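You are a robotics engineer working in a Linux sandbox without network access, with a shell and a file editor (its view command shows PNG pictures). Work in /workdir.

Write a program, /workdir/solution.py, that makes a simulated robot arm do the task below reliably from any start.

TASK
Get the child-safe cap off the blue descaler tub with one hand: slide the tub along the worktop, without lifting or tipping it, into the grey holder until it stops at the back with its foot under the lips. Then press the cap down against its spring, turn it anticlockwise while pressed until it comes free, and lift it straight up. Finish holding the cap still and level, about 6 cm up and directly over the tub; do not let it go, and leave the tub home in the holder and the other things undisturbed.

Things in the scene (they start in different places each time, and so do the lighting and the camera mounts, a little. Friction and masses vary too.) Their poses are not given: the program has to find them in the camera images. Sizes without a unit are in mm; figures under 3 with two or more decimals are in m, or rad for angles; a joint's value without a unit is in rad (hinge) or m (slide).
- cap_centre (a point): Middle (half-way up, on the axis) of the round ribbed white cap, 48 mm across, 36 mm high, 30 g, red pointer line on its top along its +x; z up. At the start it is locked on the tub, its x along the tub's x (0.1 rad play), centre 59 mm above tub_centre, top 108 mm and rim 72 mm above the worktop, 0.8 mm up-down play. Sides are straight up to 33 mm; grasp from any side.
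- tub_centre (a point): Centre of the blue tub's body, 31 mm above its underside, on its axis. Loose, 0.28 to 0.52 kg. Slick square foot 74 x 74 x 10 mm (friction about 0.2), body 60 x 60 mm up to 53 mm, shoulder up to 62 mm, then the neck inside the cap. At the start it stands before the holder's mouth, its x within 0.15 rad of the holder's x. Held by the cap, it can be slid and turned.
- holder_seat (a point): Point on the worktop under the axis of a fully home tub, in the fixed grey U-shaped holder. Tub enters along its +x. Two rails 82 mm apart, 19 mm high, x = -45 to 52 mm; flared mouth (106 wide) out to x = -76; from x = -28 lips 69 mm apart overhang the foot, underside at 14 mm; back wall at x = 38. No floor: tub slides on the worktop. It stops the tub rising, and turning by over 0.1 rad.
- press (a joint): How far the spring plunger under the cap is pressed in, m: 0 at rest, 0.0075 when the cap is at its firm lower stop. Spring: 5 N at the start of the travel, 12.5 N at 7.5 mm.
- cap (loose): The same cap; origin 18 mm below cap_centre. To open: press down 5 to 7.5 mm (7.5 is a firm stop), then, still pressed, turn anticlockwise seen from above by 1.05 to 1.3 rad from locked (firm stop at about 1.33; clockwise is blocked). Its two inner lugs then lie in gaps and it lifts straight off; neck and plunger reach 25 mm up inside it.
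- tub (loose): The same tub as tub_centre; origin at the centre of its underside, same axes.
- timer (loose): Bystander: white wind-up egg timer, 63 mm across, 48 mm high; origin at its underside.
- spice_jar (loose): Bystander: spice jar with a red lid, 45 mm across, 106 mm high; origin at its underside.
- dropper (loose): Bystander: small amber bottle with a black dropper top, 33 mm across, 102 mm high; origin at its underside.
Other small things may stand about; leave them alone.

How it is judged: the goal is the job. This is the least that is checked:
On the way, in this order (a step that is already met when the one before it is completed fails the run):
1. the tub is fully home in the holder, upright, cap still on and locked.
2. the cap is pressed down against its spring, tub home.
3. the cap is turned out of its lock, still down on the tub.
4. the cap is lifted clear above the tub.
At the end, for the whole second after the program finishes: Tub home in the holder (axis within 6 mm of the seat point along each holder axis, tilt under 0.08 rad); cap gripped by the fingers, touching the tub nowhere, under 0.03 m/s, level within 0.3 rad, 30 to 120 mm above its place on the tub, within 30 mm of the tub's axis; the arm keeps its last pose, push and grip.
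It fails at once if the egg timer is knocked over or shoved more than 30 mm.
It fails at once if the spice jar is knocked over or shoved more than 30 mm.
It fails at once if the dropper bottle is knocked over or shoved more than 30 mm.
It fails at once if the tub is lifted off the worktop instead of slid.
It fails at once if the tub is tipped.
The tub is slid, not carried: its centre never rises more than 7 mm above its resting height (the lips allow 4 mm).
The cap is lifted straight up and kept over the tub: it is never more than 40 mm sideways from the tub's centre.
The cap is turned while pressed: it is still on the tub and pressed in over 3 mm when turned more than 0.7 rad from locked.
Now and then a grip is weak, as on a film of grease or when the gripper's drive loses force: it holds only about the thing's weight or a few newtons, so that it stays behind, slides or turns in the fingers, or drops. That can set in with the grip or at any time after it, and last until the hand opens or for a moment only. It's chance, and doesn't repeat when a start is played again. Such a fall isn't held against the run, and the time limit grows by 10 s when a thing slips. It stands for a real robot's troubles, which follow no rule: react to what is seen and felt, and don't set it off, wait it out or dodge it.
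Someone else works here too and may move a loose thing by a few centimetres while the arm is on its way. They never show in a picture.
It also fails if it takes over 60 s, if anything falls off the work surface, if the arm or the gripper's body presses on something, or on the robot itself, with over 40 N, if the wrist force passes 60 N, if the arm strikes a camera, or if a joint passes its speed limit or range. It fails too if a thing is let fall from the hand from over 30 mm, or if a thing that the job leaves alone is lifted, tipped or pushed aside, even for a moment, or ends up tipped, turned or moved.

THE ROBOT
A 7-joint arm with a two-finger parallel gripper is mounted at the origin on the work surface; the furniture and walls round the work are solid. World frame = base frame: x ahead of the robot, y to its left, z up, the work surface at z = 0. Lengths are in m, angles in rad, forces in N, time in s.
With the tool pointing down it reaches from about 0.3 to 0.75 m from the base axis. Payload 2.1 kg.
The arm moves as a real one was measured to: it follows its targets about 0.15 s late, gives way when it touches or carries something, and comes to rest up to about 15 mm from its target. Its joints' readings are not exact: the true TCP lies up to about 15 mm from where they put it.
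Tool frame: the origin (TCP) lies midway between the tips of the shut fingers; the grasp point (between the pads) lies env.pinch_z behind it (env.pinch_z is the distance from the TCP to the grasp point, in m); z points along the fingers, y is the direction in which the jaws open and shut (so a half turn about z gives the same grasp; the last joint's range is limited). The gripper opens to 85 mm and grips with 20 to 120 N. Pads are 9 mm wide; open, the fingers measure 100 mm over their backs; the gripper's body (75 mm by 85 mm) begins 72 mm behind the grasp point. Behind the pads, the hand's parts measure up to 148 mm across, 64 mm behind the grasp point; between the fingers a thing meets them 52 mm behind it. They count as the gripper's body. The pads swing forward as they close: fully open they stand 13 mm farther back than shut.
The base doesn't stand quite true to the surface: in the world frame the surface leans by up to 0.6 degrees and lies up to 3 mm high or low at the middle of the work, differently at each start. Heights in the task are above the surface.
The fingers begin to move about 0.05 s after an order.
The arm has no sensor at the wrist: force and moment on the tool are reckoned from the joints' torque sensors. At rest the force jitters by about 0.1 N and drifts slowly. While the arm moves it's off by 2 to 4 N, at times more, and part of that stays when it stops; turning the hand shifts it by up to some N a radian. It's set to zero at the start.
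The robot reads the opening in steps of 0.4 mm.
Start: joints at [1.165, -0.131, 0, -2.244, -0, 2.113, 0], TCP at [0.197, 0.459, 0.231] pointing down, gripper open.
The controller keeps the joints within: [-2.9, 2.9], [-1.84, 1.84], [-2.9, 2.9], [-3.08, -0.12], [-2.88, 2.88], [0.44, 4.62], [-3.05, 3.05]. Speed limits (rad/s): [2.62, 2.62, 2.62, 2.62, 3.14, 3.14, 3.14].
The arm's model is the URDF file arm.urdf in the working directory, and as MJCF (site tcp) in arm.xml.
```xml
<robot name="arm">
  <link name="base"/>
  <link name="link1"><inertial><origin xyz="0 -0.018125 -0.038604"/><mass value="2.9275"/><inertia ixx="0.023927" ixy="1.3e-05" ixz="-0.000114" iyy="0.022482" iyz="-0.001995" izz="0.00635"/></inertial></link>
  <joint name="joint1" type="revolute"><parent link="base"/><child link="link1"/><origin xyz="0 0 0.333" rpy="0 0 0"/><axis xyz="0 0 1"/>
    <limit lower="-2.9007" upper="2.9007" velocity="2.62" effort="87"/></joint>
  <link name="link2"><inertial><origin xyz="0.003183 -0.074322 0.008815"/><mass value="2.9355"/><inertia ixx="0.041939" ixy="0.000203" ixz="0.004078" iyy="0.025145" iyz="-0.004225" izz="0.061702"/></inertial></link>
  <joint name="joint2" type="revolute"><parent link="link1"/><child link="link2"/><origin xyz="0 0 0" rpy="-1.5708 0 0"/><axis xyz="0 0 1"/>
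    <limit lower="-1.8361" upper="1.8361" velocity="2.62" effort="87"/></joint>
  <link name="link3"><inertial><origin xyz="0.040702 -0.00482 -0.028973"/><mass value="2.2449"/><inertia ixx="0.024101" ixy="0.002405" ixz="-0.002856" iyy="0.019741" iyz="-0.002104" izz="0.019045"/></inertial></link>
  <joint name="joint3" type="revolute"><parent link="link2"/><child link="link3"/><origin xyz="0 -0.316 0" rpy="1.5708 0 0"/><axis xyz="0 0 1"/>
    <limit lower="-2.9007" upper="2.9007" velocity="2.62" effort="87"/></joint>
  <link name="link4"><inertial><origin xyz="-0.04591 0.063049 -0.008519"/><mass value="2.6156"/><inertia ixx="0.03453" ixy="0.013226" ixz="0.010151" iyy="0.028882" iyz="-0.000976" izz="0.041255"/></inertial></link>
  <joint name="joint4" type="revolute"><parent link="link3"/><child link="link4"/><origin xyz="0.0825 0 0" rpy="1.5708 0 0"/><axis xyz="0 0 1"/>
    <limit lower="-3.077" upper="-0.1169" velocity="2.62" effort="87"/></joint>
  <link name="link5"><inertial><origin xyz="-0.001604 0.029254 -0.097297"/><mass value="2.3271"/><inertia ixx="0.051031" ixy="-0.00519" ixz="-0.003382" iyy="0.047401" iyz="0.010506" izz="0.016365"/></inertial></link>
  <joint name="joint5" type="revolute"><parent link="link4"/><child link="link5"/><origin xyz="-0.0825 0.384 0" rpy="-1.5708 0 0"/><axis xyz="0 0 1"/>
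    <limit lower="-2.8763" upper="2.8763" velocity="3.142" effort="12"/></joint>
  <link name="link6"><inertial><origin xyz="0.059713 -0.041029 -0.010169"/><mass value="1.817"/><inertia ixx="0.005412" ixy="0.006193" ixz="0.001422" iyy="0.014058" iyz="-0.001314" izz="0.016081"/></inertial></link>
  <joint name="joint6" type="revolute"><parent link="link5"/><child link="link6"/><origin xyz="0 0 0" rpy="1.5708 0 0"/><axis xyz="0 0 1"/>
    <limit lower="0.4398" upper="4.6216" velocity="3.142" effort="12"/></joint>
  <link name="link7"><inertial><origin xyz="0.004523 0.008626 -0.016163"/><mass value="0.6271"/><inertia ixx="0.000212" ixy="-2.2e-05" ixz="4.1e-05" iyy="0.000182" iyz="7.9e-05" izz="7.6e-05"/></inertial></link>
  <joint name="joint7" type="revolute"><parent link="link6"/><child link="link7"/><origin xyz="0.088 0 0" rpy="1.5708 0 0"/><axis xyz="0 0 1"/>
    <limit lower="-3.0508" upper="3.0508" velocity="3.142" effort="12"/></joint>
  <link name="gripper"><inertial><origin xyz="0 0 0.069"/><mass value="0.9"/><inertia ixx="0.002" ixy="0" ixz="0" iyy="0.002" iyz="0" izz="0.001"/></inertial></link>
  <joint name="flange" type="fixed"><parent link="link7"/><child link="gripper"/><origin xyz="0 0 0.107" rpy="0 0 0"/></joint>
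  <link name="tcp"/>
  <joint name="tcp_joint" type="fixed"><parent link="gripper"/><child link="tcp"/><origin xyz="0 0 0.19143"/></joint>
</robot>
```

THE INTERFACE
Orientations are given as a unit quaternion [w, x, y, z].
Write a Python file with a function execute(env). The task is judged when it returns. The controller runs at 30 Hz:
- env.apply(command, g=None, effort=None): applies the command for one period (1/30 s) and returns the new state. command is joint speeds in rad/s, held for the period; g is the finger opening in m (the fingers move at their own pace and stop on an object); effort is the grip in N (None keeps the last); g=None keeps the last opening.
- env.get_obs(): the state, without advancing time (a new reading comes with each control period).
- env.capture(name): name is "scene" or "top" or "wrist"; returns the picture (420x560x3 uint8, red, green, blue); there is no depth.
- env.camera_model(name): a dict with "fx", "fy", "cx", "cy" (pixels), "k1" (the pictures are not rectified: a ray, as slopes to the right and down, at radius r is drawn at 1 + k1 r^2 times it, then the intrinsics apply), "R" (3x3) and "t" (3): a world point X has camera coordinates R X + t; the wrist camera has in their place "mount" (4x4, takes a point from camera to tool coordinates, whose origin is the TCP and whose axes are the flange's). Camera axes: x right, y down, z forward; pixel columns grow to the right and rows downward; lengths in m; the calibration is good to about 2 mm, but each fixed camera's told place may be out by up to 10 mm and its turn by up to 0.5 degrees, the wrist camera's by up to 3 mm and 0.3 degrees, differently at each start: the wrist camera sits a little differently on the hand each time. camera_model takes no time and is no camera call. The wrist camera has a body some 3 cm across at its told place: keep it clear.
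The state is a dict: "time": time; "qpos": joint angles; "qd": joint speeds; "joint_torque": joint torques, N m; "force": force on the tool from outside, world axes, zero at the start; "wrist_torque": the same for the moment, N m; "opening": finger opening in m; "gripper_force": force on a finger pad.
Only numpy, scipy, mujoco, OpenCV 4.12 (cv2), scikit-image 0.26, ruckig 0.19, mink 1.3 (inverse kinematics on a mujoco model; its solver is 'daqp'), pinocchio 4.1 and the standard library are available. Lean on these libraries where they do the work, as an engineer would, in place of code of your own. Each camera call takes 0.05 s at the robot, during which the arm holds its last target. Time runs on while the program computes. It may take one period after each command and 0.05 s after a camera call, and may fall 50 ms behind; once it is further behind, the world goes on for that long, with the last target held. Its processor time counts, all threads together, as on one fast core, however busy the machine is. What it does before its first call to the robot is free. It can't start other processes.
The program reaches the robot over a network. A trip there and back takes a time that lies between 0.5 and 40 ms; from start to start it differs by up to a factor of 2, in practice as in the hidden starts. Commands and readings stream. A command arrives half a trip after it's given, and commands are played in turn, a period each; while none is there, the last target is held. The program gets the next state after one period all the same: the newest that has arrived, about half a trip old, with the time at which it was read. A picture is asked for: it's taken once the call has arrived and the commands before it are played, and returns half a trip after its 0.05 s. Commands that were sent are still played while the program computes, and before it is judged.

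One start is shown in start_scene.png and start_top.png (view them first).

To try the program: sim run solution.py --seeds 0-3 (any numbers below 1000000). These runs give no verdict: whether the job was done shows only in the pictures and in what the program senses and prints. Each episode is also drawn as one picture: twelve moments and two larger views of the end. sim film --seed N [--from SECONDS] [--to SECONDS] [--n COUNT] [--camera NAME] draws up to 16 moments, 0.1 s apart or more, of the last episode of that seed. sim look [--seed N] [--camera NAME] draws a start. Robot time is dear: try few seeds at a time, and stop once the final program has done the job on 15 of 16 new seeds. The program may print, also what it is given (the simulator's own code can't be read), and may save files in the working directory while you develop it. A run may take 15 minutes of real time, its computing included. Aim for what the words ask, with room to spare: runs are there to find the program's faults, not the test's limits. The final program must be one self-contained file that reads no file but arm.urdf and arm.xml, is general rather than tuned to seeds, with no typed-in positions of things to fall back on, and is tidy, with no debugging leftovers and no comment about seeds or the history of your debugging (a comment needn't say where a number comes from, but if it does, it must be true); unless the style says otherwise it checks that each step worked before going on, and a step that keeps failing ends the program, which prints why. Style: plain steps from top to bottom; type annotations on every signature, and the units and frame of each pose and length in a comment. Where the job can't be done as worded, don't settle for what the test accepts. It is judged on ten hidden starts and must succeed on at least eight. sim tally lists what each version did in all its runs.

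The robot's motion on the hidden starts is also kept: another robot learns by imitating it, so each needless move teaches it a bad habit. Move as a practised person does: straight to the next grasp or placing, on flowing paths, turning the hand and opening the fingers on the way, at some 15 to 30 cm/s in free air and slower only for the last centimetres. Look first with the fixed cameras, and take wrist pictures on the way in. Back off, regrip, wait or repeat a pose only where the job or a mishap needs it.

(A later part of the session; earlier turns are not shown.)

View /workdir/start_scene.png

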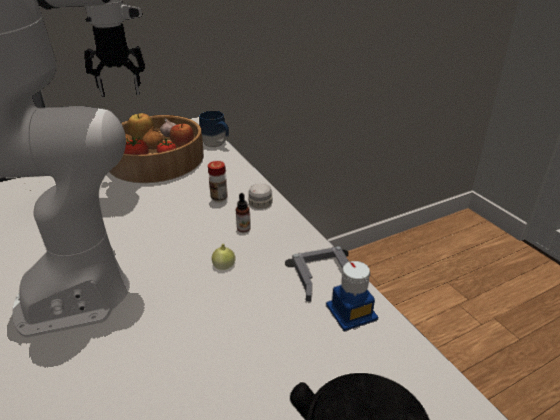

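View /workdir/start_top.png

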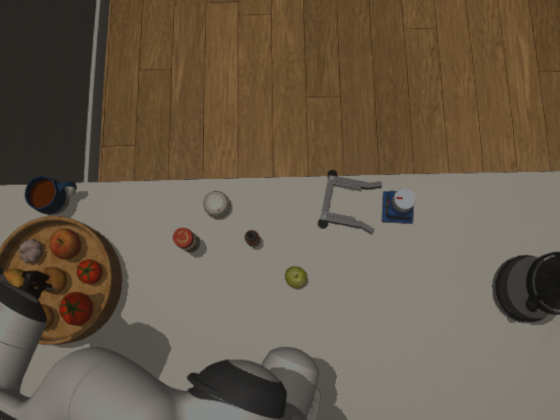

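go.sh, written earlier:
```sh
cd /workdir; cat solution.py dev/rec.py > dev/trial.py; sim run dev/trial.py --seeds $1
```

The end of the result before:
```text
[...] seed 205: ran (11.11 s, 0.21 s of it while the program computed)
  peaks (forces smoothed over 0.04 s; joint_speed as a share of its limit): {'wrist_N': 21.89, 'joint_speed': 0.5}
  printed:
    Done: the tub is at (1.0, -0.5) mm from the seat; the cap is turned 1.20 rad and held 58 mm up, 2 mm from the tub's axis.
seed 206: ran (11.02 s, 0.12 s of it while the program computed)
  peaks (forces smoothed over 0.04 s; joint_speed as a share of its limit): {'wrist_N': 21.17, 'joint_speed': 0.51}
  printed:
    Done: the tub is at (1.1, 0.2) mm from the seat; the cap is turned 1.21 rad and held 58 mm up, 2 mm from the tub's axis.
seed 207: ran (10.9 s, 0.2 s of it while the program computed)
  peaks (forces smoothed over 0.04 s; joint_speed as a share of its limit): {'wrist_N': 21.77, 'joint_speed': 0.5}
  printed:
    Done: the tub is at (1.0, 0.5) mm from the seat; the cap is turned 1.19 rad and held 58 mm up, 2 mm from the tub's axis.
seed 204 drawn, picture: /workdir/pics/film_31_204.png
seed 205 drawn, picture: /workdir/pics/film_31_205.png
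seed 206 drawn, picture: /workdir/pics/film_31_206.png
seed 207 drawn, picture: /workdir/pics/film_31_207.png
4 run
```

```bash
cd /workdir && sim run solution.py --seeds 208-211
```

```text
seed 208: ran (11.06 s, 0.22 s of it while the program computed)
  peaks (forces smoothed over 0.04 s; joint_speed as a share of its limit): {'wrist_N': 21.97, 'joint_speed': 0.5}
  printed:
    Done: the tub is at (1.1, 1.7) mm from the seat; the cap is turned 1.20 rad and held 58 mm up, 3 mm from the tub's axis.
seed 209: ran (10.98 s, 0.22 s of it while the program computed)
  peaks (forces smoothed over 0.04 s; joint_speed as a share of its limit): {'wrist_N': 21.45, 'joint_speed': 0.5}
  printed:
    Done: the tub is at (1.3, 0.8) mm from the seat; the cap is turned 1.19 rad and held 58 mm up, 1 mm from the tub's axis.
seed 210: ran (11.1 s, 0.22 s of it while the program computed)
  peaks (forces smoothed over 0.04 s; joint_speed as a share of its limit): {'wrist_N': 21.72, 'joint_speed': 0.51}
  printed:
    Done: the tub is at (1.2, 0.2) mm from the seat; the cap is turned 1.21 rad and held 58 mm up, 2 mm from the tub's axis.
seed 211: ran (12.31 s, 0.21 s of it while the program computed)
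  peaks (forces smoothed over 0.04 s; joint_speed as a share of its limit): {'wrist_N': 20.62, 'joint_speed': 0.51}
  printed:
    Mishap: the grip went weak.
    Done: the tub is at (0.9, 1.1) mm from the seat; the cap is turned 1.21 rad and held 58 mm up, 2 mm from the tub's axis.
seed 208 drawn, picture: /workdir/pics/film_35_208.png
seed 209 drawn, picture: /workdir/pics/film_35_209.png
seed 210 drawn, picture: /workdir/pics/film_35_210.png
seed 211 drawn, picture: /workdir/pics/film_35_211.png
4 run
```

View /workdir/pics/film_35_211.png

```bash
cd /workdir && sim run solution.py --seeds 212-215
```

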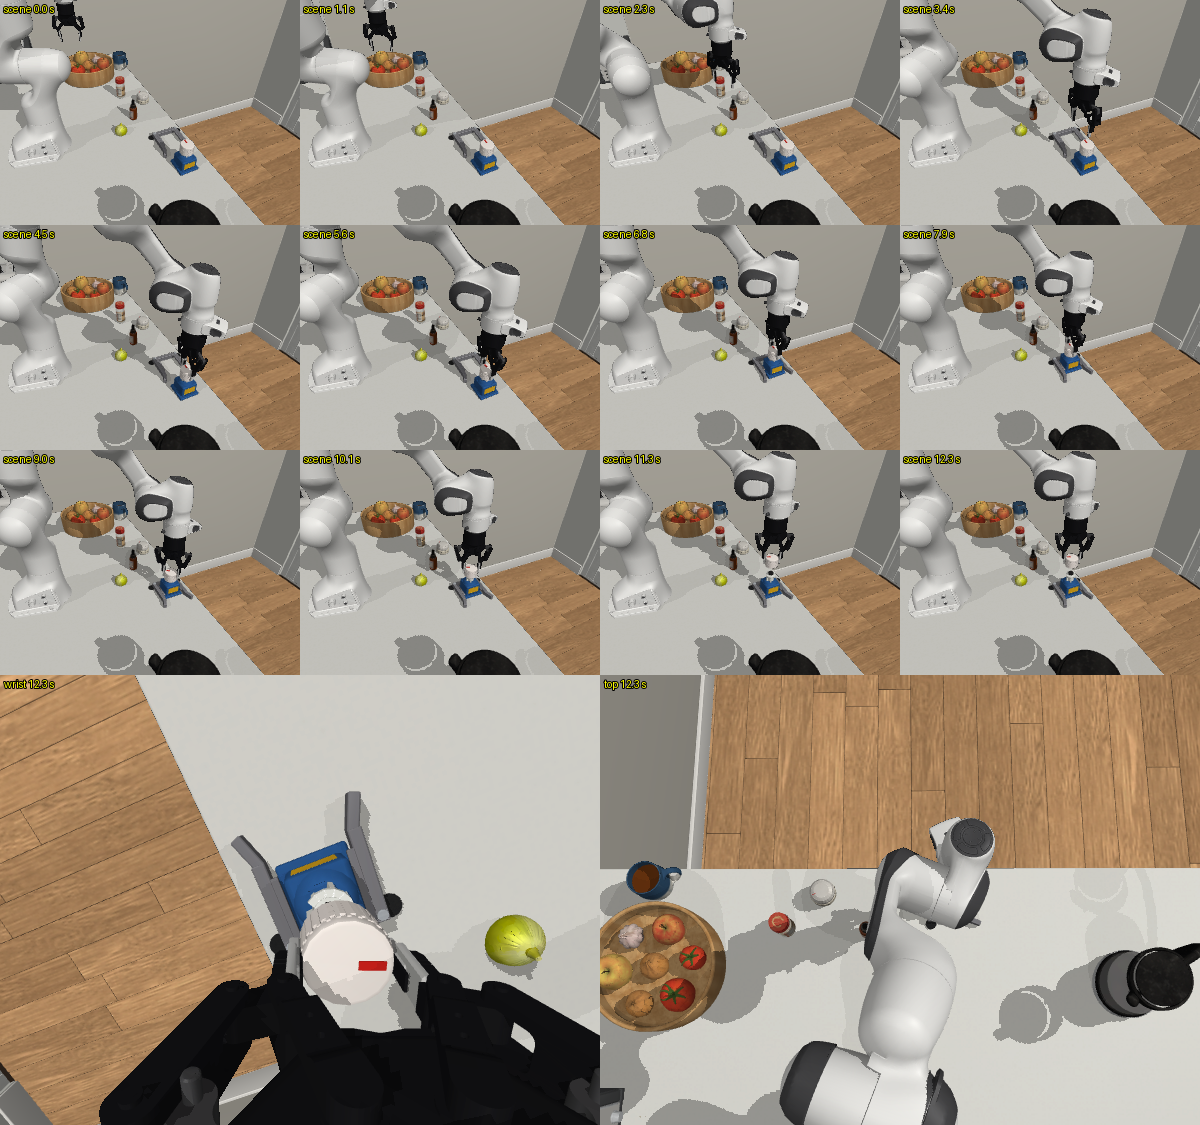

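```text
seed 212: ran (15.2 s, 0.2 s of it while the program computed)
  peaks (forces smoothed over 0.04 s; joint_speed as a share of its limit): {'wrist_N': 22.94, 'joint_speed': 0.51}
  printed:
    Mishap: the tub came away from the back of the holder.
    Done: the tub is at (1.1, 0.0) mm from the seat; the cap is turned 1.21 rad and held 58 mm up, 1 mm from the tub's axis.
seed 213: ran (10.81 s, 0.12 s of it while the program computed)
  peaks (forces smoothed over 0.04 s; joint_speed as a share of its limit): {'wrist_N': 22.2, 'joint_speed': 0.5}
  printed:
    Done: the tub is at (1.3, -0.1) mm from the seat; the cap is turned 1.21 rad and held 58 mm up, 2 mm from the tub's axis.
seed 214: ran (11.1 s, 0.12 s of it while the program computed)
  peaks (forces smoothed over 0.04 s; joint_speed as a share of its limit): {'wrist_N': 22.11, 'joint_speed': 0.5}
  printed:
    Done: the tub is at (1.3, 0.7) mm from the seat; the cap is turned 1.19 rad and held 58 mm up, 2 mm from the tub's axis.
seed 215: ran (12.8 s, 0.21 s of it while the program computed)
  peaks (forces smoothed over 0.04 s; joint_speed as a share of its limit): {'wrist_N': 18.32, 'joint_speed': 0.51}
  printed:
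    Mishap: the grip went weak.
    Done: the tub is at (1.3, -0.1) mm from the seat; the cap is turned 1.21 rad and held 59 mm up, 1 mm from the tub's axis.
seed 212 drawn, picture: /workdir/pics/film_39_212.png
seed 213 drawn, picture: /workdir/pics/film_39_213.png
seed 214 drawn, picture: /workdir/pics/film_39_214.png
seed 215 drawn, picture: /workdir/pics/film_39_215.png
4 run
```

```bash
cd /workdir && sim film --seed 212 --from 6.5 --to 14 --n 16 --camera wrist
```

View /workdir/pics/film_39_212.png

View /workdir/pics/film_39_215.png

```text
picture: /workdir/pics/part_0_212.png
```

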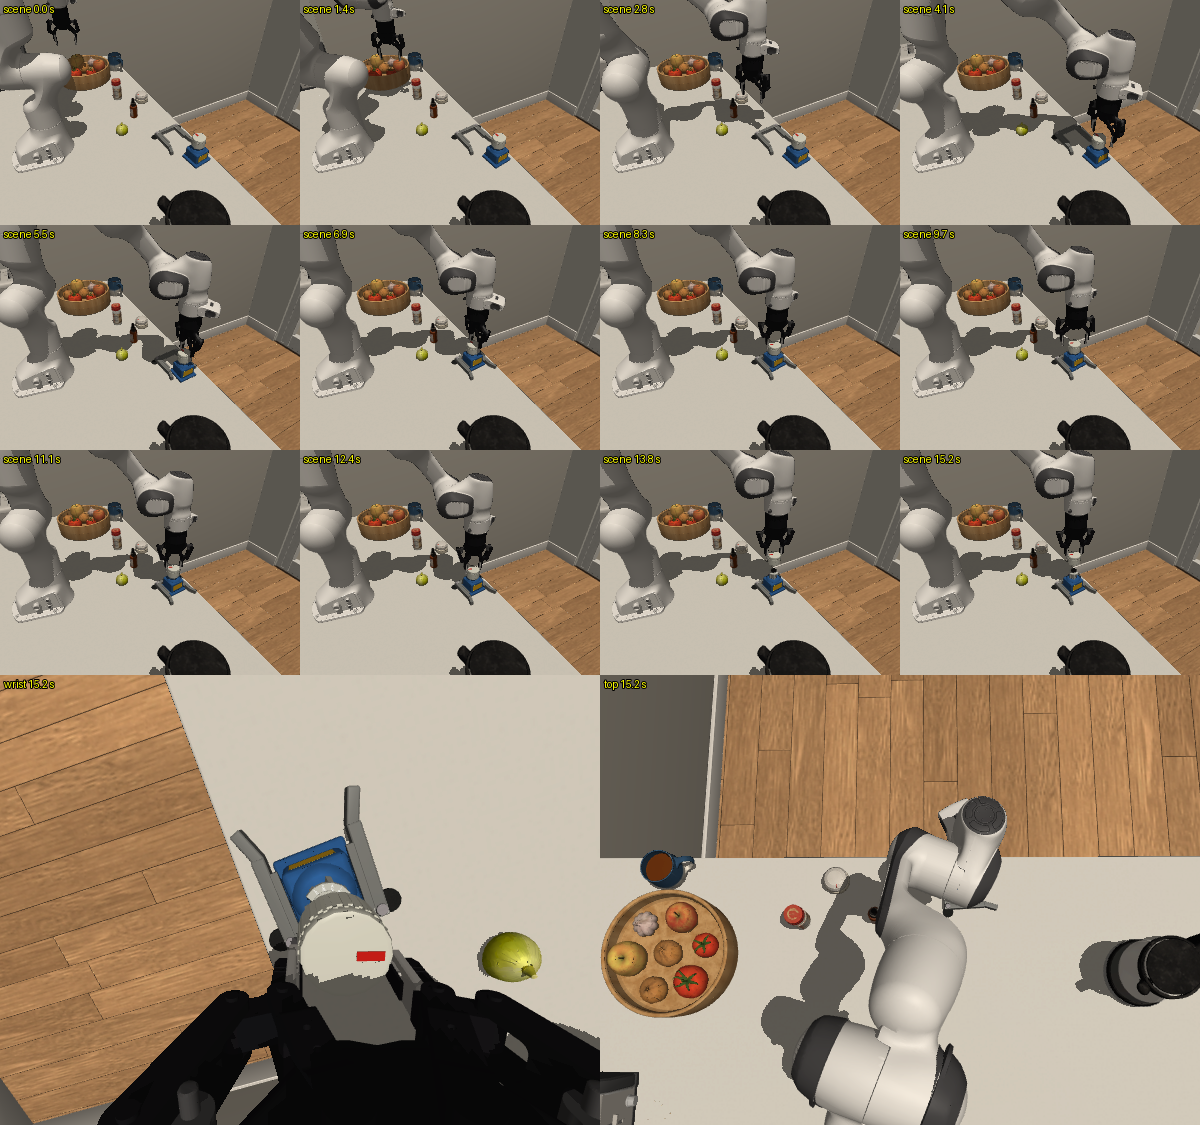

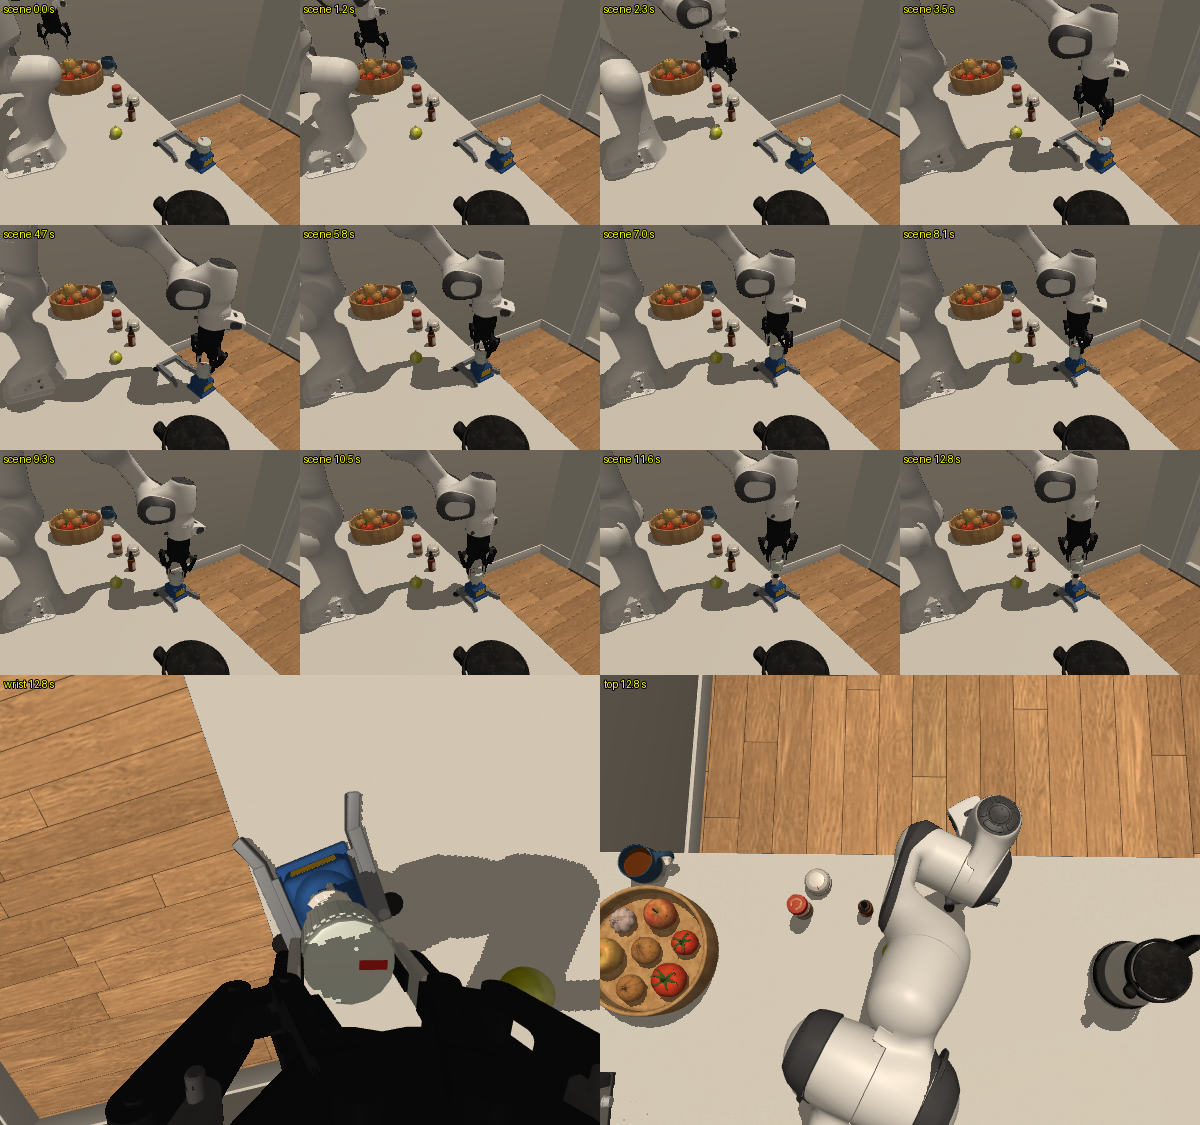

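View /workdir/pics/part_0_212.png

```bash
cd /workdir && cat dev/go.sh; cat dev/show.py; ls dev; cat dev/rec*.py
```

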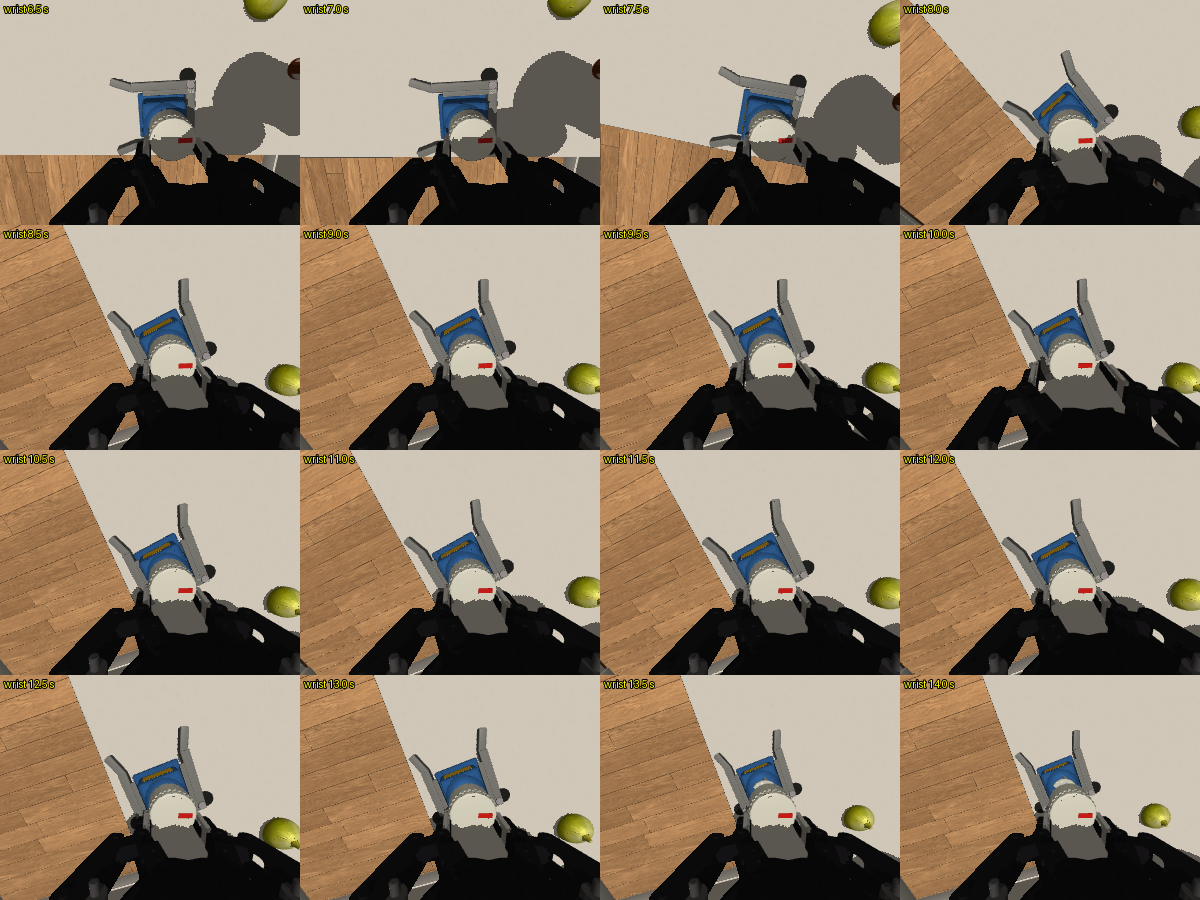

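```text
cd /workdir; cat solution.py dev/rec.py > dev/trial.py; sim run dev/trial.py --seeds $1
import sys,pickle; sys.path.insert(0,'.')
from solution import *
np.set_printoptions(precision=1,suppress=True,linewidth=220)
class E0:
    def get_obs(s): return dict(qpos=np.zeros(7),time=0)
A=Arm(E0())
def load(n): return pickle.load(open(f'data/r{int(n):03d}.pkl','rb'))
def draw(R,f,box=(170,60,300,280),s=2):
    n,im,o=R['pics'][f[0]]; v=View(im,R['cams'][n],f[1],f[2]); ol=THINGS.outline(v,Layout(f[5]).values)
    x,y,w,h=box; im=(255*(im[...,::-1]/255.)**.7).astype(np.uint8)
    im=cv2.resize(im[y:y+h,x:x+w],None,fx=s,fy=s,interpolation=cv2.INTER_CUBIC)
    for p,k in zip(ol.pixels,ol.paints): cv2.circle(im,tuple(np.round((p-[x,y]+.5)*s-.5).astype(int)),1,[(0,0,0),(0,0,255),(0,255,0),(0,255,255),(255,255,0)][k],-1)
    cv2.putText(im,f"{o['time']:.2f}",(5,20),0,.7,(0,0,255),2); return im
def sheet(ims,c=4,name='dev/a.png'):
    ims=ims+[0*ims[0]]*(-len(ims)%c); cv2.imwrite(name,np.vstack([np.hstack(ims[i:i+c]) for i in range(0,len(ims),c)]))
if __name__=='__main__':
    R=load(sys.argv[1]); print('mount',(R['mount']-R['cams']['wrist']['mount'])[:3,3]*1000, R['mount'][:3,3]*1000)
    rows=[(t,'== '+e) for t,e in R['ev']]
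    for f in R['fits']:
        t=R['pics'][f[0]][2]['time']; v=f[5]*1000; rows.append((t,f'   FIT seat{v[:3]} ang{v[3:6]} tub{v[6:10]} cap{v[10:]} {np.round(f[6][1:]*100).astype(int)}'))
    k=int(sys.argv[2]) if len(sys.argv)>2 else 3
    if k:
      for o,T,pl,pu,g in R['log'][::k]:
        e,J=A.miss(o["qpos"],np.r_[pl,0,0][:6])
        rows.append((o['time'],f"{A.pose(o['qpos'])*1000} err{e*1000} v{np.linalg.norm(J[:3]@o['qd'])*100:.0f} F{o['force']} op{o['opening']*1000:.1f} gf{o['gripper_force']:.0f} push{pu[2]:.0f}"))
    for t,s in sorted(rows,key=lambda r:r[0]): print(f'{t:.2f}',s)
    F=R['fits']; F=[F[i] for i in sorted(set(np.linspace(0,len(F)-1,16).astype(int)))]
    sheet([draw(R,f) for f in F])
a.png
b.png
cal.py
dyn.npy
ed.py
go.sh
id.py
id2.py
inj.py
inj.sh
inj_10.py
inj_11.py
inj_12.py
inj_13.py
inj_14.py
inj_16.py
inj_8.py
inj_9.py
mv.py
mv_t.py
off.py
probe0.py
probe1.py
rec.py
rect.py
show.py
sum.py
t1.py
t2.py
t3.py
t5.py
trial.py
tt.py
v1.py
v2.py
vis.py


import pickle as _pk, time as _tm, os as _os
_exec=execute
def execute(env):
    R=dict(log=[],pics=[],fits=[],ev=[],cams={n:env.camera_model(n) for n in ('scene','top','wrist')}); J=[]
    class W:
        def __getattr__(s,k): return getattr(env,k)
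        def apply(s,c,g=None,effort=None):
            o=env.apply(c,g=g,effort=effort); a=J[0].arm
            R['log'].append((o,a.target.copy(),a.plan_at(o['time'])[0],np.r_[0,0,-a.push],g)); return o
        def capture(s,n):
            o=env.get_obs(); im=env.capture(n); R['pics'].append((n,im,o)); return im
    class Jb(Job):
        def __init__(s,e): super().__init__(e); J.append(s)
    base=Job; globals()['Job']=Jb
    def wrapm(n):
        f=getattr(base,n)
        def g(s,*a,**k):
            R['ev'].append((env.get_obs()['time'],n))
            try: return f(s,*a,**k)
            except Exception as e: R['ev'].append((env.get_obs()['time'],n+' FAILED '+str(e))); raise
        setattr(Jb,n,g)
    for n in ('survey','reach','grip','let_go','reach_again','slide_home','press','turn','lift','put_back'):
        if hasattr(base,n): wrapm(n)
    f0=THINGS.fit
    def fit(v,g,sp,*a):
        r=f0(v,g,sp,*a); R['fits'].append((len(R['pics'])-1,v.rotation,v.centre,g.copy(),sp,r[0],r[1])); return r
    THINGS.fit=fit
    try: _exec(W())
    finally:
        globals()['Job']=base; del THINGS.fit
        R['mount']=J[0].mount; R['end']=env.get_obs()['time']
        n=f'data/r{len(_os.listdir("data")):03d}.pkl'; _pk.dump(R,open(n,'wb'))
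        print(n,' '.join(f'{e}@{t:.1f}' for t,e in R['ev']),'end',round(R['end'],1))
import pickle,numpy as np,sys
sys.path.insert(0,'dev'); from probe1 import *
cams,pics,log=pickle.load(open('data/p1_1.pkl','rb'))
c=cams['wrist']
def rect(p,z,x0,y0,yaw,s=5,W=900,H=800):
    P,R,_=fk(p[4]['qpos']); T=np.eye(4);T[:3,:3]=R;T[:3,3]=P; T=np.linalg.inv(T@c['mount'])
    u,v=np.meshgrid((np.arange(W)-W/2)/s/1000,-(np.arange(H)-H/2)/s/1000)
    X=np.stack([x0+u*np.cos(yaw)-v*np.sin(yaw),y0+u*np.sin(yaw)+v*np.cos(yaw),z+0*u],-1)@T[:3,:3].T+T[:3,3]
    r=X[...,:2]/X[...,2:]; r*=1+c['k1']*(r**2).sum(-1,keepdims=True)
    im=cv2.remap(p[2][...,::-1].copy(),(r[...,0]*c['fx']+c['cx']).astype('f'),(r[...,1]*c['fy']+c['cy']).astype('f'),cv2.INTER_CUBIC)
    im=(255*(im/255.)**.7).astype(np.uint8)
    for k in range(0,W,50): im[::4,k]=(0,0,255)
    for k in range(0,H,50): im[k,::4]=(0,0,255)
    return im
W={p[1]:p for p in pics if p[0]=='wrist'}
cv2.imwrite('dev/a.png',np.hstack([rect(W['low'],.019,.432,-.135,1.17),rect(W['up'],.019,.432,-.135,1.17)]))
```

```bash
cd /workdir && cp solution.py dev/solution_v16.py && bash dev/go.sh 212 && n=$(ls data | grep '^r' | tail -1 | tr -dc 0-9) && echo $n && python dev/show.py $n 2 | awk '$1>4.3'
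```

```text
seed 212: ran (11.25 s, 0.21 s of it while the program computed)
  peaks (forces smoothed over 0.04 s; joint_speed as a share of its limit): {'wrist_N': 23.81, 'joint_speed': 0.51}
  printed:
    Done: the tub is at (-2.0, -0.9) mm from the seat; the cap is turned 1.21 rad and held 58 mm up, 1 mm from the tub's axis.
    data/r023.pkl survey@0.0 reach@0.3 grip@4.2 slide_home@4.7 press@6.3 turn@7.0 lift@8.5 end 9.9
seed 212 drawn, picture: /workdir/pics/film_40_212.png
1 run
023
mount [ 2.9 -1.   0.2] [ -69.5   24.7 -173.2]
4.33 [ 461.4 -321.9   88.9   59.7] err[ 0.1  1.3 -0.1 -0.8 -1.3 -3.4] v1 F[ 1.1 -1.9  0.8] op83.6 gf0 push-0
4.39 [ 461.5 -321.5   88.8   59.9] err[ 0.1  1.  -0.2 -1.  -1.5 -3.6] v1 F[ 1.  -2.1  0.5] op74.2 gf0 push-0
4.46 [ 461.7 -321.2   88.8   59.9] err[-0.1  0.8 -0.2 -1.  -1.6 -3.6] v0 F[ 1.  -1.8 -0. ] op64.1 gf0 push-0
4.53 [ 461.8 -321.1   88.8   59.8] err[-0.1  0.7 -0.2 -1.  -1.6 -3.5] v0 F[ 0.8 -2.  -0.2] op53.9 gf0 push-0
4.59 [ 461.9 -321.    88.8   59.9] err[-0.2  0.6 -0.2 -1.  -1.5 -3.6] v1 F[-0.4 -1.8  4. ] op44.9 gf53 push-0
4.62    FIT seat[ 446.3 -186.3    9.2] ang[ -12.6  -17.9 1624.2] tub[-136.8   -9.5   -0.3   44.9] cap[-1.2  0.3 -0.4  6.  -0.2 -0.3] [ 96 100  87 100]
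4.67 == slide_home
4.71 [ 462.1 -321.1   89.5   59.9] err[-0.5  0.8 -0.9 -0.3 -0.5 -3.6] v0 F[ 2.1 -2.6  0.4] op44.5 gf60 push-0
4.78 [ 462.1 -321.1   89.5   59.8] err[-0.5  0.8 -0.9 -0.4 -0.5 -3.5] v0 F[ 2.  -2.3 -0.1] op44.5 gf60 push-0
4.84 [ 462.1 -321.    89.4   57.8] err[-0.6  1.  -0.8 -0.3 -0.4 -2.4] v0 F[ 1.8 -2.9  1.8] op44.5 gf60 push-0
4.91 [ 462.  -320.6   89.4   52.6] err[-1.2  1.7 -0.8  0.8  1.1 -0.8] v2 F[ 2.8 -4.6  0.9] op44.5 gf60 push-0
4.97    FIT seat[ 446.2 -185.8    9.4] ang[ -16.3  -18.9 1622.9] tub[-136.7   -9.6   -0.1   46.1] cap[-0.   0.6 -0.4  7.6 -0.4 -0.4] [ 95  98  84 100]
4.97 [ 461.3 -318.6   89.4   44.8] err[-2.1  2.3 -0.7  2.2  3.2 -0.2] v5 F[ 1.4 -3.7  1.7] op44.5 gf60 push-0
5.09 [ 458.  -309.3   89.3   27. ] err[-2.5  1.9 -0.6  2.9  4.3  0.4] v12 F[-1.3 -4.5  1.2] op44.5 gf60 push-0
5.16 [ 455.5 -301.4   89.2   18.6] err[-2.1  1.6 -0.4  2.2  3.3 -0.5] v13 F[ 2.4 -5.4  1.7] op44.5 gf60 push-0
5.22 [ 453.2 -292.5   89.1   10. ] err[-1.5  1.5 -0.3  1.6  2.6 -0.2] v14 F[-0.  -3.6  2.9] op44.5 gf60 push-0
5.29 [ 451.5 -282.9   88.9    3.3] err[-0.8  1.5 -0.3  1.1  1.9  0.4] v15 F[ 1.  -5.2  1. ] op44.5 gf60 push-0
5.33    FIT seat[ 446.3 -185.8    9.8] ang[ -18.7  -20.7 1622.1] tub[-96.7  -1.1  -0.1 -25.8] cap[ 0.8  0.6 -0.5 28.  -0.5 -0.6] [ 87  77  87 100]
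5.41 [ 449.7 -265.8   88.7   -1.7] err[-0.   1.  -0.3  0.6  1.1  1.2] v15 F[ 0.8 -4.6  1.5] op44.5 gf60 push-0
5.47 [ 449.1 -256.    88.7   -1.4] err[ 0.1  0.5 -0.3  0.5  0.9  0.8] v14 F[ 0.  -4.8  1.1] op44.5 gf60 push-0
5.54 [ 448.6 -246.7   88.6   -1.5] err[ 0.1  0.6 -0.3  0.4  0.9  0.8] v14 F[ 0.1 -3.8 -1.9] op44.5 gf60 push-0
5.61 [ 448.1 -237.4   88.5   -1.7] err[ 0.   0.6 -0.2  0.4  0.8  0.8] v14 F[ 0.5 -5.3  1.9] op44.5 gf60 push-0
5.67    FIT seat[ 446.9 -185.5   10. ] ang[ -17.6  -22.  1621.2] tub[-46.7  -0.1  -0.2 -27.6] cap[ 1.1  0.5 -0.5 15.5 -0.6 -0.9] [ 77  75  91 100]
5.67 [ 447.6 -227.9   88.4   -1.9] err[-0.   0.5 -0.1  0.3  0.6  0.7] v14 F[ 0.9 -4.4 -0. ] op44.5 gf60 push-0
5.79 [ 447.  -211.    88.3   -2.1] err[-0.3 -0.1 -0.1  0.2  0.5  0.7] v14 F[ 0.4 -4.1  0.3] op44.5 gf60 push-0
5.86 [ 446.5 -202.1   88.2   -1.6] err[-0.2  0.  -0.1  0.1  0.3  0.4] v13 F[ 0.1 -3.9  0.5] op44.5 gf60 push-0
5.92 [ 446.  -194.3   88.2   -0.8] err[-0.1  0.3 -0.1 -0.   0.1  0.8] v11 F[ 0.8 -4.4  1.3] op44.5 gf60 push-0
5.99 [ 445.7 -187.9   88.1    0.9] err[ 0.   0.3 -0.1 -0.2 -0.4  1. ] v8 F[-0.6 -2.4  0.8] op44.5 gf60 push-0
6.06 [ 445.5 -183.    88.1    2.5] err[ 0.2  0.1 -0.1 -0.6 -1.3  1. ] v6 F[-0.9 -1.2  0.4] op44.5 gf60 push-0
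6.12 [ 445.8 -180.2   88.3    3.5] err[-0.3  0.1 -0.3 -0.3 -0.6  0.5] v3 F[ 1.1 -3.  -0.5] op44.5 gf60 push-0
6.19 [ 446.1 -179.5   88.5    3.8] err[-0.7  0.6 -0.6 -0.1 -0.1  0.3] v0 F[ 1.  -3.5 -0.2] op44.5 gf60 push-0
6.26    FIT seat[ 447.1 -185.6   10.5] ang[ -20.5  -21.9 1625. ] tub[ 0.8 -0.6  0.1  2.3] cap[  1.8   0.3  -0.4 -16.3  -0.6  -1.1] [ 89  97  92 100]
6.26 [ 446.1 -179.5   88.5    3.7] err[-0.6  0.9 -0.6 -0.1 -0.1  0.3] v0 F[ 1.7 -4.1  0.1] op44.5 gf60 push-0
6.32 == press
6.38 [ 446.1 -179.5   88.5    3.7] err[-0.6  0.9 -0.6 -0.1 -0.2  0.3] v0 F[ 1.7 -4.6 -0.1] op44.5 gf60 push-6
6.45 [ 445.8 -179.4   88.2    3.7] err[-0.4  0.8 -0.3 -0.2 -0.3  0.3] v1 F[ 2.5 -6.4  4.6] op44.5 gf61 push-6
6.52 [ 445.9 -179.6   87.9    3.3] err[-0.4  0.9 -0.3  0.1  0.4  0.4] v1 F[ 0.6 -6.5  4.7] op44.5 gf61 push-7
6.58 [ 446.  -180.1   86.5    2.5] err[-0.3  0.9  0.2  0.2  0.5  0.5] v3 F[ 0.8 -4.8  6.7] op44.5 gf61 push-9
6.65 [ 446.  -180.5   84.3    1.7] err[-0.   0.7  1.   0.1  0.2  0.2] v4 F[ 0.8 -2.7  7.8] op44.5 gf61 push-11
6.72 [ 446.  -180.5   82.2    1.7] err[ 0.2 -0.1  1.7 -0.2 -0.6 -1. ] v3 F[ 1.1 -2.8 10.2] op44.5 gf61 push-12
6.78 [ 445.9 -180.5   80.7    1.7] err[ 0.5 -0.7  1.9 -0.4 -1.3 -2.1] v1 F[ 1.2 -1.9 11.3] op44.5 gf61 push-15
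6.85 [ 445.9 -180.5   80.3    1.7] err[ 0.7 -1.1  1.6 -0.6 -1.7 -2.7] v0 F[ 1.6 -1.8 12.3] op44.5 gf61 push-17
6.92 [ 445.8 -180.5   80.2    1.7] err[ 0.8 -1.3  1.5 -0.7 -2.  -2.9] v0 F[ 1.6 -1.7 14.5] op44.5 gf62 push-17
6.95    FIT seat[ 446.7 -185.3   10. ] ang[ -18.9  -21.3 1625.1] tub[ 0.6 -1.1 -0.1  5.2] cap[  1.3   0.6  -8.8 -37.8  -0.4  -1.3] [ 86  72  90 100]
7.00 == turn
7.03 [ 445.8 -180.5   80.1    1.7] err[ 0.9 -1.3  1.5 -0.7 -2.  -3. ] v0 F[ 1.7 -1.8 15.1] op44.5 gf62 push-17
7.10 [ 445.8 -180.5   80.1    1.7] err[ 0.9 -1.3  1.5 -0.7 -2.  -2.9] v0 F[ 1.7 -1.8 15. ] op44.5 gf62 push-17
7.17 [ 445.8 -180.5   80.1    1.9] err[ 0.8 -1.3  1.5 -0.7 -2.  -0.2] v0 F[ 1.8 -1.8 15. ] op44.5 gf62 push-17
7.23    FIT seat[ 446.8 -185.3    9.7] ang[ -17.4  -21.2 1627.7] tub[ 0.5 -1.  -0.1  4. ] cap[  1.3   0.7  -8.2 -25.2  -0.3  -1.6] [ 84  77  88 100]
7.23 [ 445.8 -180.5   80.1    9. ] err[ 0.8 -1.3  1.5 -0.7 -2.   4.1] v0 F[ 2.5 -0.9 15.4] op44.5 gf62 push-17
7.35 [ 445.8 -180.3   80.1   66.2] err[ 0.7 -1.5  1.5 -0.8 -2.1  4.8] v0 F[-0.5  0.3 18.6] op44.5 gf62 push-17
7.42 [ 445.9 -180.1   80.1  116.7] err[ 0.6 -1.7  1.5 -0.8 -2.1 12.6] v0 F[-1.   0.4 20.9] op44.5 gf62 push-17
7.48 [ 446.  -179.9   80.1  193. ] err[ 0.4 -2.   1.5 -0.8 -2.1 12. ] v0 F[-2.   0.8 20.5] op44.5 gf62 push-17
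7.52    FIT seat[ 447.1 -183.7    9.4] ang[ -13.2  -19.5 1637.6] tub[ 0.5 -0.4 -0.2  6.1] cap[  1.    0.   -8.1 190.7  -0.2  -1.7] [ 78 100  89 100]
7.60 [ 446.  -179.5   80.1  355.7] err[ 0.1 -2.4  1.5 -0.9 -2.2  5.7] v0 F[-0.1  2.  20. ] op44.5 gf62 push-17
7.67 [ 445.9 -179.4   80.1  440.7] err[ 0.1 -2.6  1.5 -0.9 -2.2 12.5] v0 F[-1.2  0.4 21.4] op44.5 gf62 push-17
7.73 [ 445.7 -179.2   80.1  533.1] err[ 0.1 -2.8  1.5 -1.  -2.3 13.8] v0 F[-0.7  2.4 22.5] op44.5 gf62 push-17
7.80    FIT seat[ 446.3 -181.     9.8] ang[  -6.9  -19.8 1640.5] tub[ -0.5  -0.7  -0.3 -32.2] cap[  0.5  -0.3  -8.  628.5  -0.1  -1.8] [ 73  86  74 100]
7.80 [ 445.5 -179.    80.1  632.4] err[ 0.2 -3.1  1.5 -1.1 -2.5 11.4] v0 F[-1.2  1.  21.7] op44.5 gf63 push-17
7.92 [ 444.9 -178.7   80.1  806.8] err[ 0.5 -3.5  1.5 -1.2 -2.8  2.9] v1 F[-0.9  5.  21.9] op44.5 gf63 push-17
7.98 [ 444.6 -178.6   80.1  890.2] err[ 0.7 -3.7  1.5 -1.3 -3.  10.2] v0 F[-2.3  2.2 22.8] op44.5 gf63 push-17
8.05 [ 444.4 -178.5   80.1  974.1] err[ 0.8 -3.8  1.5 -1.3 -3.1  9.3] v0 F[-2.5  3.8 22. ] op44.5 gf63 push-17
8.08    FIT seat[ 444.8 -178.4    9.9] ang[  -2.1  -17.2 1637. ] tub[-1.2 -0.9 -0.3 31.9] cap[ -0.2  -0.7  -8.3 953.7   0.1  -1.8] [ 86  77  88 100]
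8.17 [ 444.3 -178.4   80.2 1089.6] err[ 0.7 -3.9  1.4 -1.5 -3.5  4.7] v0 F[-2.3  3.2 22. ] op44.5 gf63 push-17
8.23 [ 444.1 -178.4   80.2 1134. ] err[ 0.8 -4.   1.4 -1.7 -4.   5.3] v0 F[-3.4  3.6 22. ] op44.5 gf63 push-17
8.30 [ 444.1 -178.3   80.2 1169.9] err[ 0.8 -4.   1.4 -1.7 -4.1  5.2] v0 F[-3.9  3.7 23.5] op44.5 gf63 push-17
8.37 [ 443.9 -178.3   80.2 1198.9] err[ 0.9 -4.1  1.4 -1.7 -4.1  4.6] v0 F[-5.1  4.8 23.2] op44.5 gf63 push-17
8.43    FIT seat[ 443.6 -177.5   10.4] ang[  -2.7  -15.7 1629.2] tub[-1.9 -1.2 -0.3 50.6] cap[  -0.3   -1.3   -8.3 1164.5   -0.    -2. ] [ 84  74  87 100]
8.43 [ 443.8 -178.2   80.2 1221.8] err[ 1.  -4.2  1.4 -1.8 -4.2  3.9] v0 F[-4.3  3.2 21.4] op44.5 gf63 push-17
8.49 == lift
8.56 [ 443.6 -178.2   80.2 1247. ] err[ 1.2 -4.2  1.4 -1.8 -4.3  3. ] v0 F[-4.2  3.8 23.2] op44.5 gf63 push-12
8.62 [ 443.7 -178.2   80.4 1250.9] err[ 1.1 -4.2  1.2 -1.6 -3.9  1.6] v0 F[-3.3  2.6 15.7] op44.5 gf62 push-12
8.69 [ 443.7 -178.2   80.5 1251.3] err[ 1.1 -4.1  1.5 -1.7 -4.   1.1] v0 F[-1.2  2.4 13.2] op44.5 gf62 push-11
8.76 [ 443.6 -178.2   80.9 1251.7] err[ 1.1 -4.1  2.2 -1.7 -3.9  0.8] v1 F[-0.2  1.6 10.4] op44.5 gf61 push-8
8.82 [ 443.7 -178.2   82.3 1251.8] err[ 0.9 -3.9  2.8 -1.4 -3.3  0.6] v3 F[0.1 1.2 7. ] op44.5 gf61 push-4
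8.89 [ 443.7 -178.3   85.4 1251.8] err[ 0.7 -3.7  2.8 -0.9 -1.9  0.6] v6 F[-1.7  1.8  3.2] op44.5 gf61 push-0
8.96 [ 443.7 -178.3   90.4 1251.7] err[ 0.5 -3.4  2.  -0.   0.1  0.7] v8 F[-0.7  0.1 -2.4] op44.5 gf60 push-0
9.03    FIT seat[ 443.7 -177.6   11.5] ang[  -3.5  -16.9 1625.6] tub[-1.9 -1.  -0.4 55.3] cap[  -0.5   -1.5    6.8 1237.2   -0.3   -2.1] [ 87  76  89 100]
9.03 [ 443.4 -178.5   95.7 1251.3] err[ 0.5 -2.9  1.5  0.7  1.9  1.2] v8 F[-0.6  0.5 -0.9] op44.5 gf60 push-0
9.14 [ 442.8 -178.3  104.7 1251. ] err[ 0.7 -2.5  1.7  1.4  3.6  1.4] v8 F[-0.8  0.1 -1.4] op44.5 gf60 push-0
9.21 [ 442.3 -178.1  109.4 1251. ] err[ 0.9 -2.3  2.3  1.5  3.9  1.4] v7 F[-0.2  0.7 -4.3] op44.5 gf60 push-0
9.24    FIT seat[ 443.6 -177.7   11.5] ang[  -4.6  -18.1 1625.4] tub[-2.  -1.1 -0.4 54.8] cap[   0.2   -0.6   22.  1221.8   -0.7   -2.1] [ 91  81  93 100]
9.32 [ 441.7 -177.9  118.3 1251. ] err[ 1.  -1.9  2.8  1.   2.7  1.4] v8 F[-0.8 -0.8 -2.8] op44.5 gf60 push-0
9.39 [ 441.6 -177.9  123.8 1251. ] err[ 0.8 -1.6  2.6  1.   2.6  1.4] v8 F[-0.5  0.  -3.5] op44.5 gf60 push-0
9.46    FIT seat[ 443.5 -178.    11.7] ang[  -5.2  -18.4 1625.1] tub[-2.  -0.9 -0.3 54.5] cap[   0.4   -0.5   39.2 1206.3   -0.9   -2.2] [ 93  87  87 100]
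9.46 [ 441.4 -177.8  129.2 1251. ] err[ 0.7 -1.4  2.5  0.9  2.3  1.4] v8 F[-0.4  1.5 -1.4] op44.5 gf60 push-0
9.57 [ 441.1 -177.6  138.3 1251. ] err[ 0.6 -0.9  1.7  0.7  1.8  1.4] v7 F[-0.7  1.8 -0.5] op44.5 gf60 push-0
9.64 [ 440.9 -177.6  142.3 1251. ] err[ 0.6 -0.8  1.3  0.7  1.9  1.4] v5 F[ 0.9  1.1 -2.1] op44.5 gf60 push-0
9.68    FIT seat[ 443.3 -178.2   11.3] ang[  -6.6  -18.7 1624.7] tub[-2.  -1.  -0.3 54.2] cap[   0.9   -0.3   53.7 1209.    -1.1   -2.2] [ 90  92  86 100]
9.76 [ 440.6 -177.4  146.4 1251. ] err[ 0.7 -0.7  1.   0.6  1.7  1.4] v2 F[-0.9  0.9 -1.7] op44.5 gf60 push-0
9.82 [ 440.6 -177.5  147.4 1251. ] err[ 0.6 -0.6  0.9  0.6  1.7  1.4] v1 F[ 0.   0.1 -1.9] op44.5 gf60 push-0
9.89    FIT seat[ 443.4 -178.3   10.9] ang[  -7.3  -18.7 1624.4] tub[-2.  -0.9 -0.3 54.8] cap[   0.8   -0.4   57.8 1208.1   -1.4   -2.3] [ 92  97  86 100]
9.89 [ 440.8 -177.5  147.6 1251. ] err[ 0.5 -0.5  1.   0.7  1.9  1.4] v0 F[-0.9  0.3 -1.9] op44.5 gf60 push-0
```

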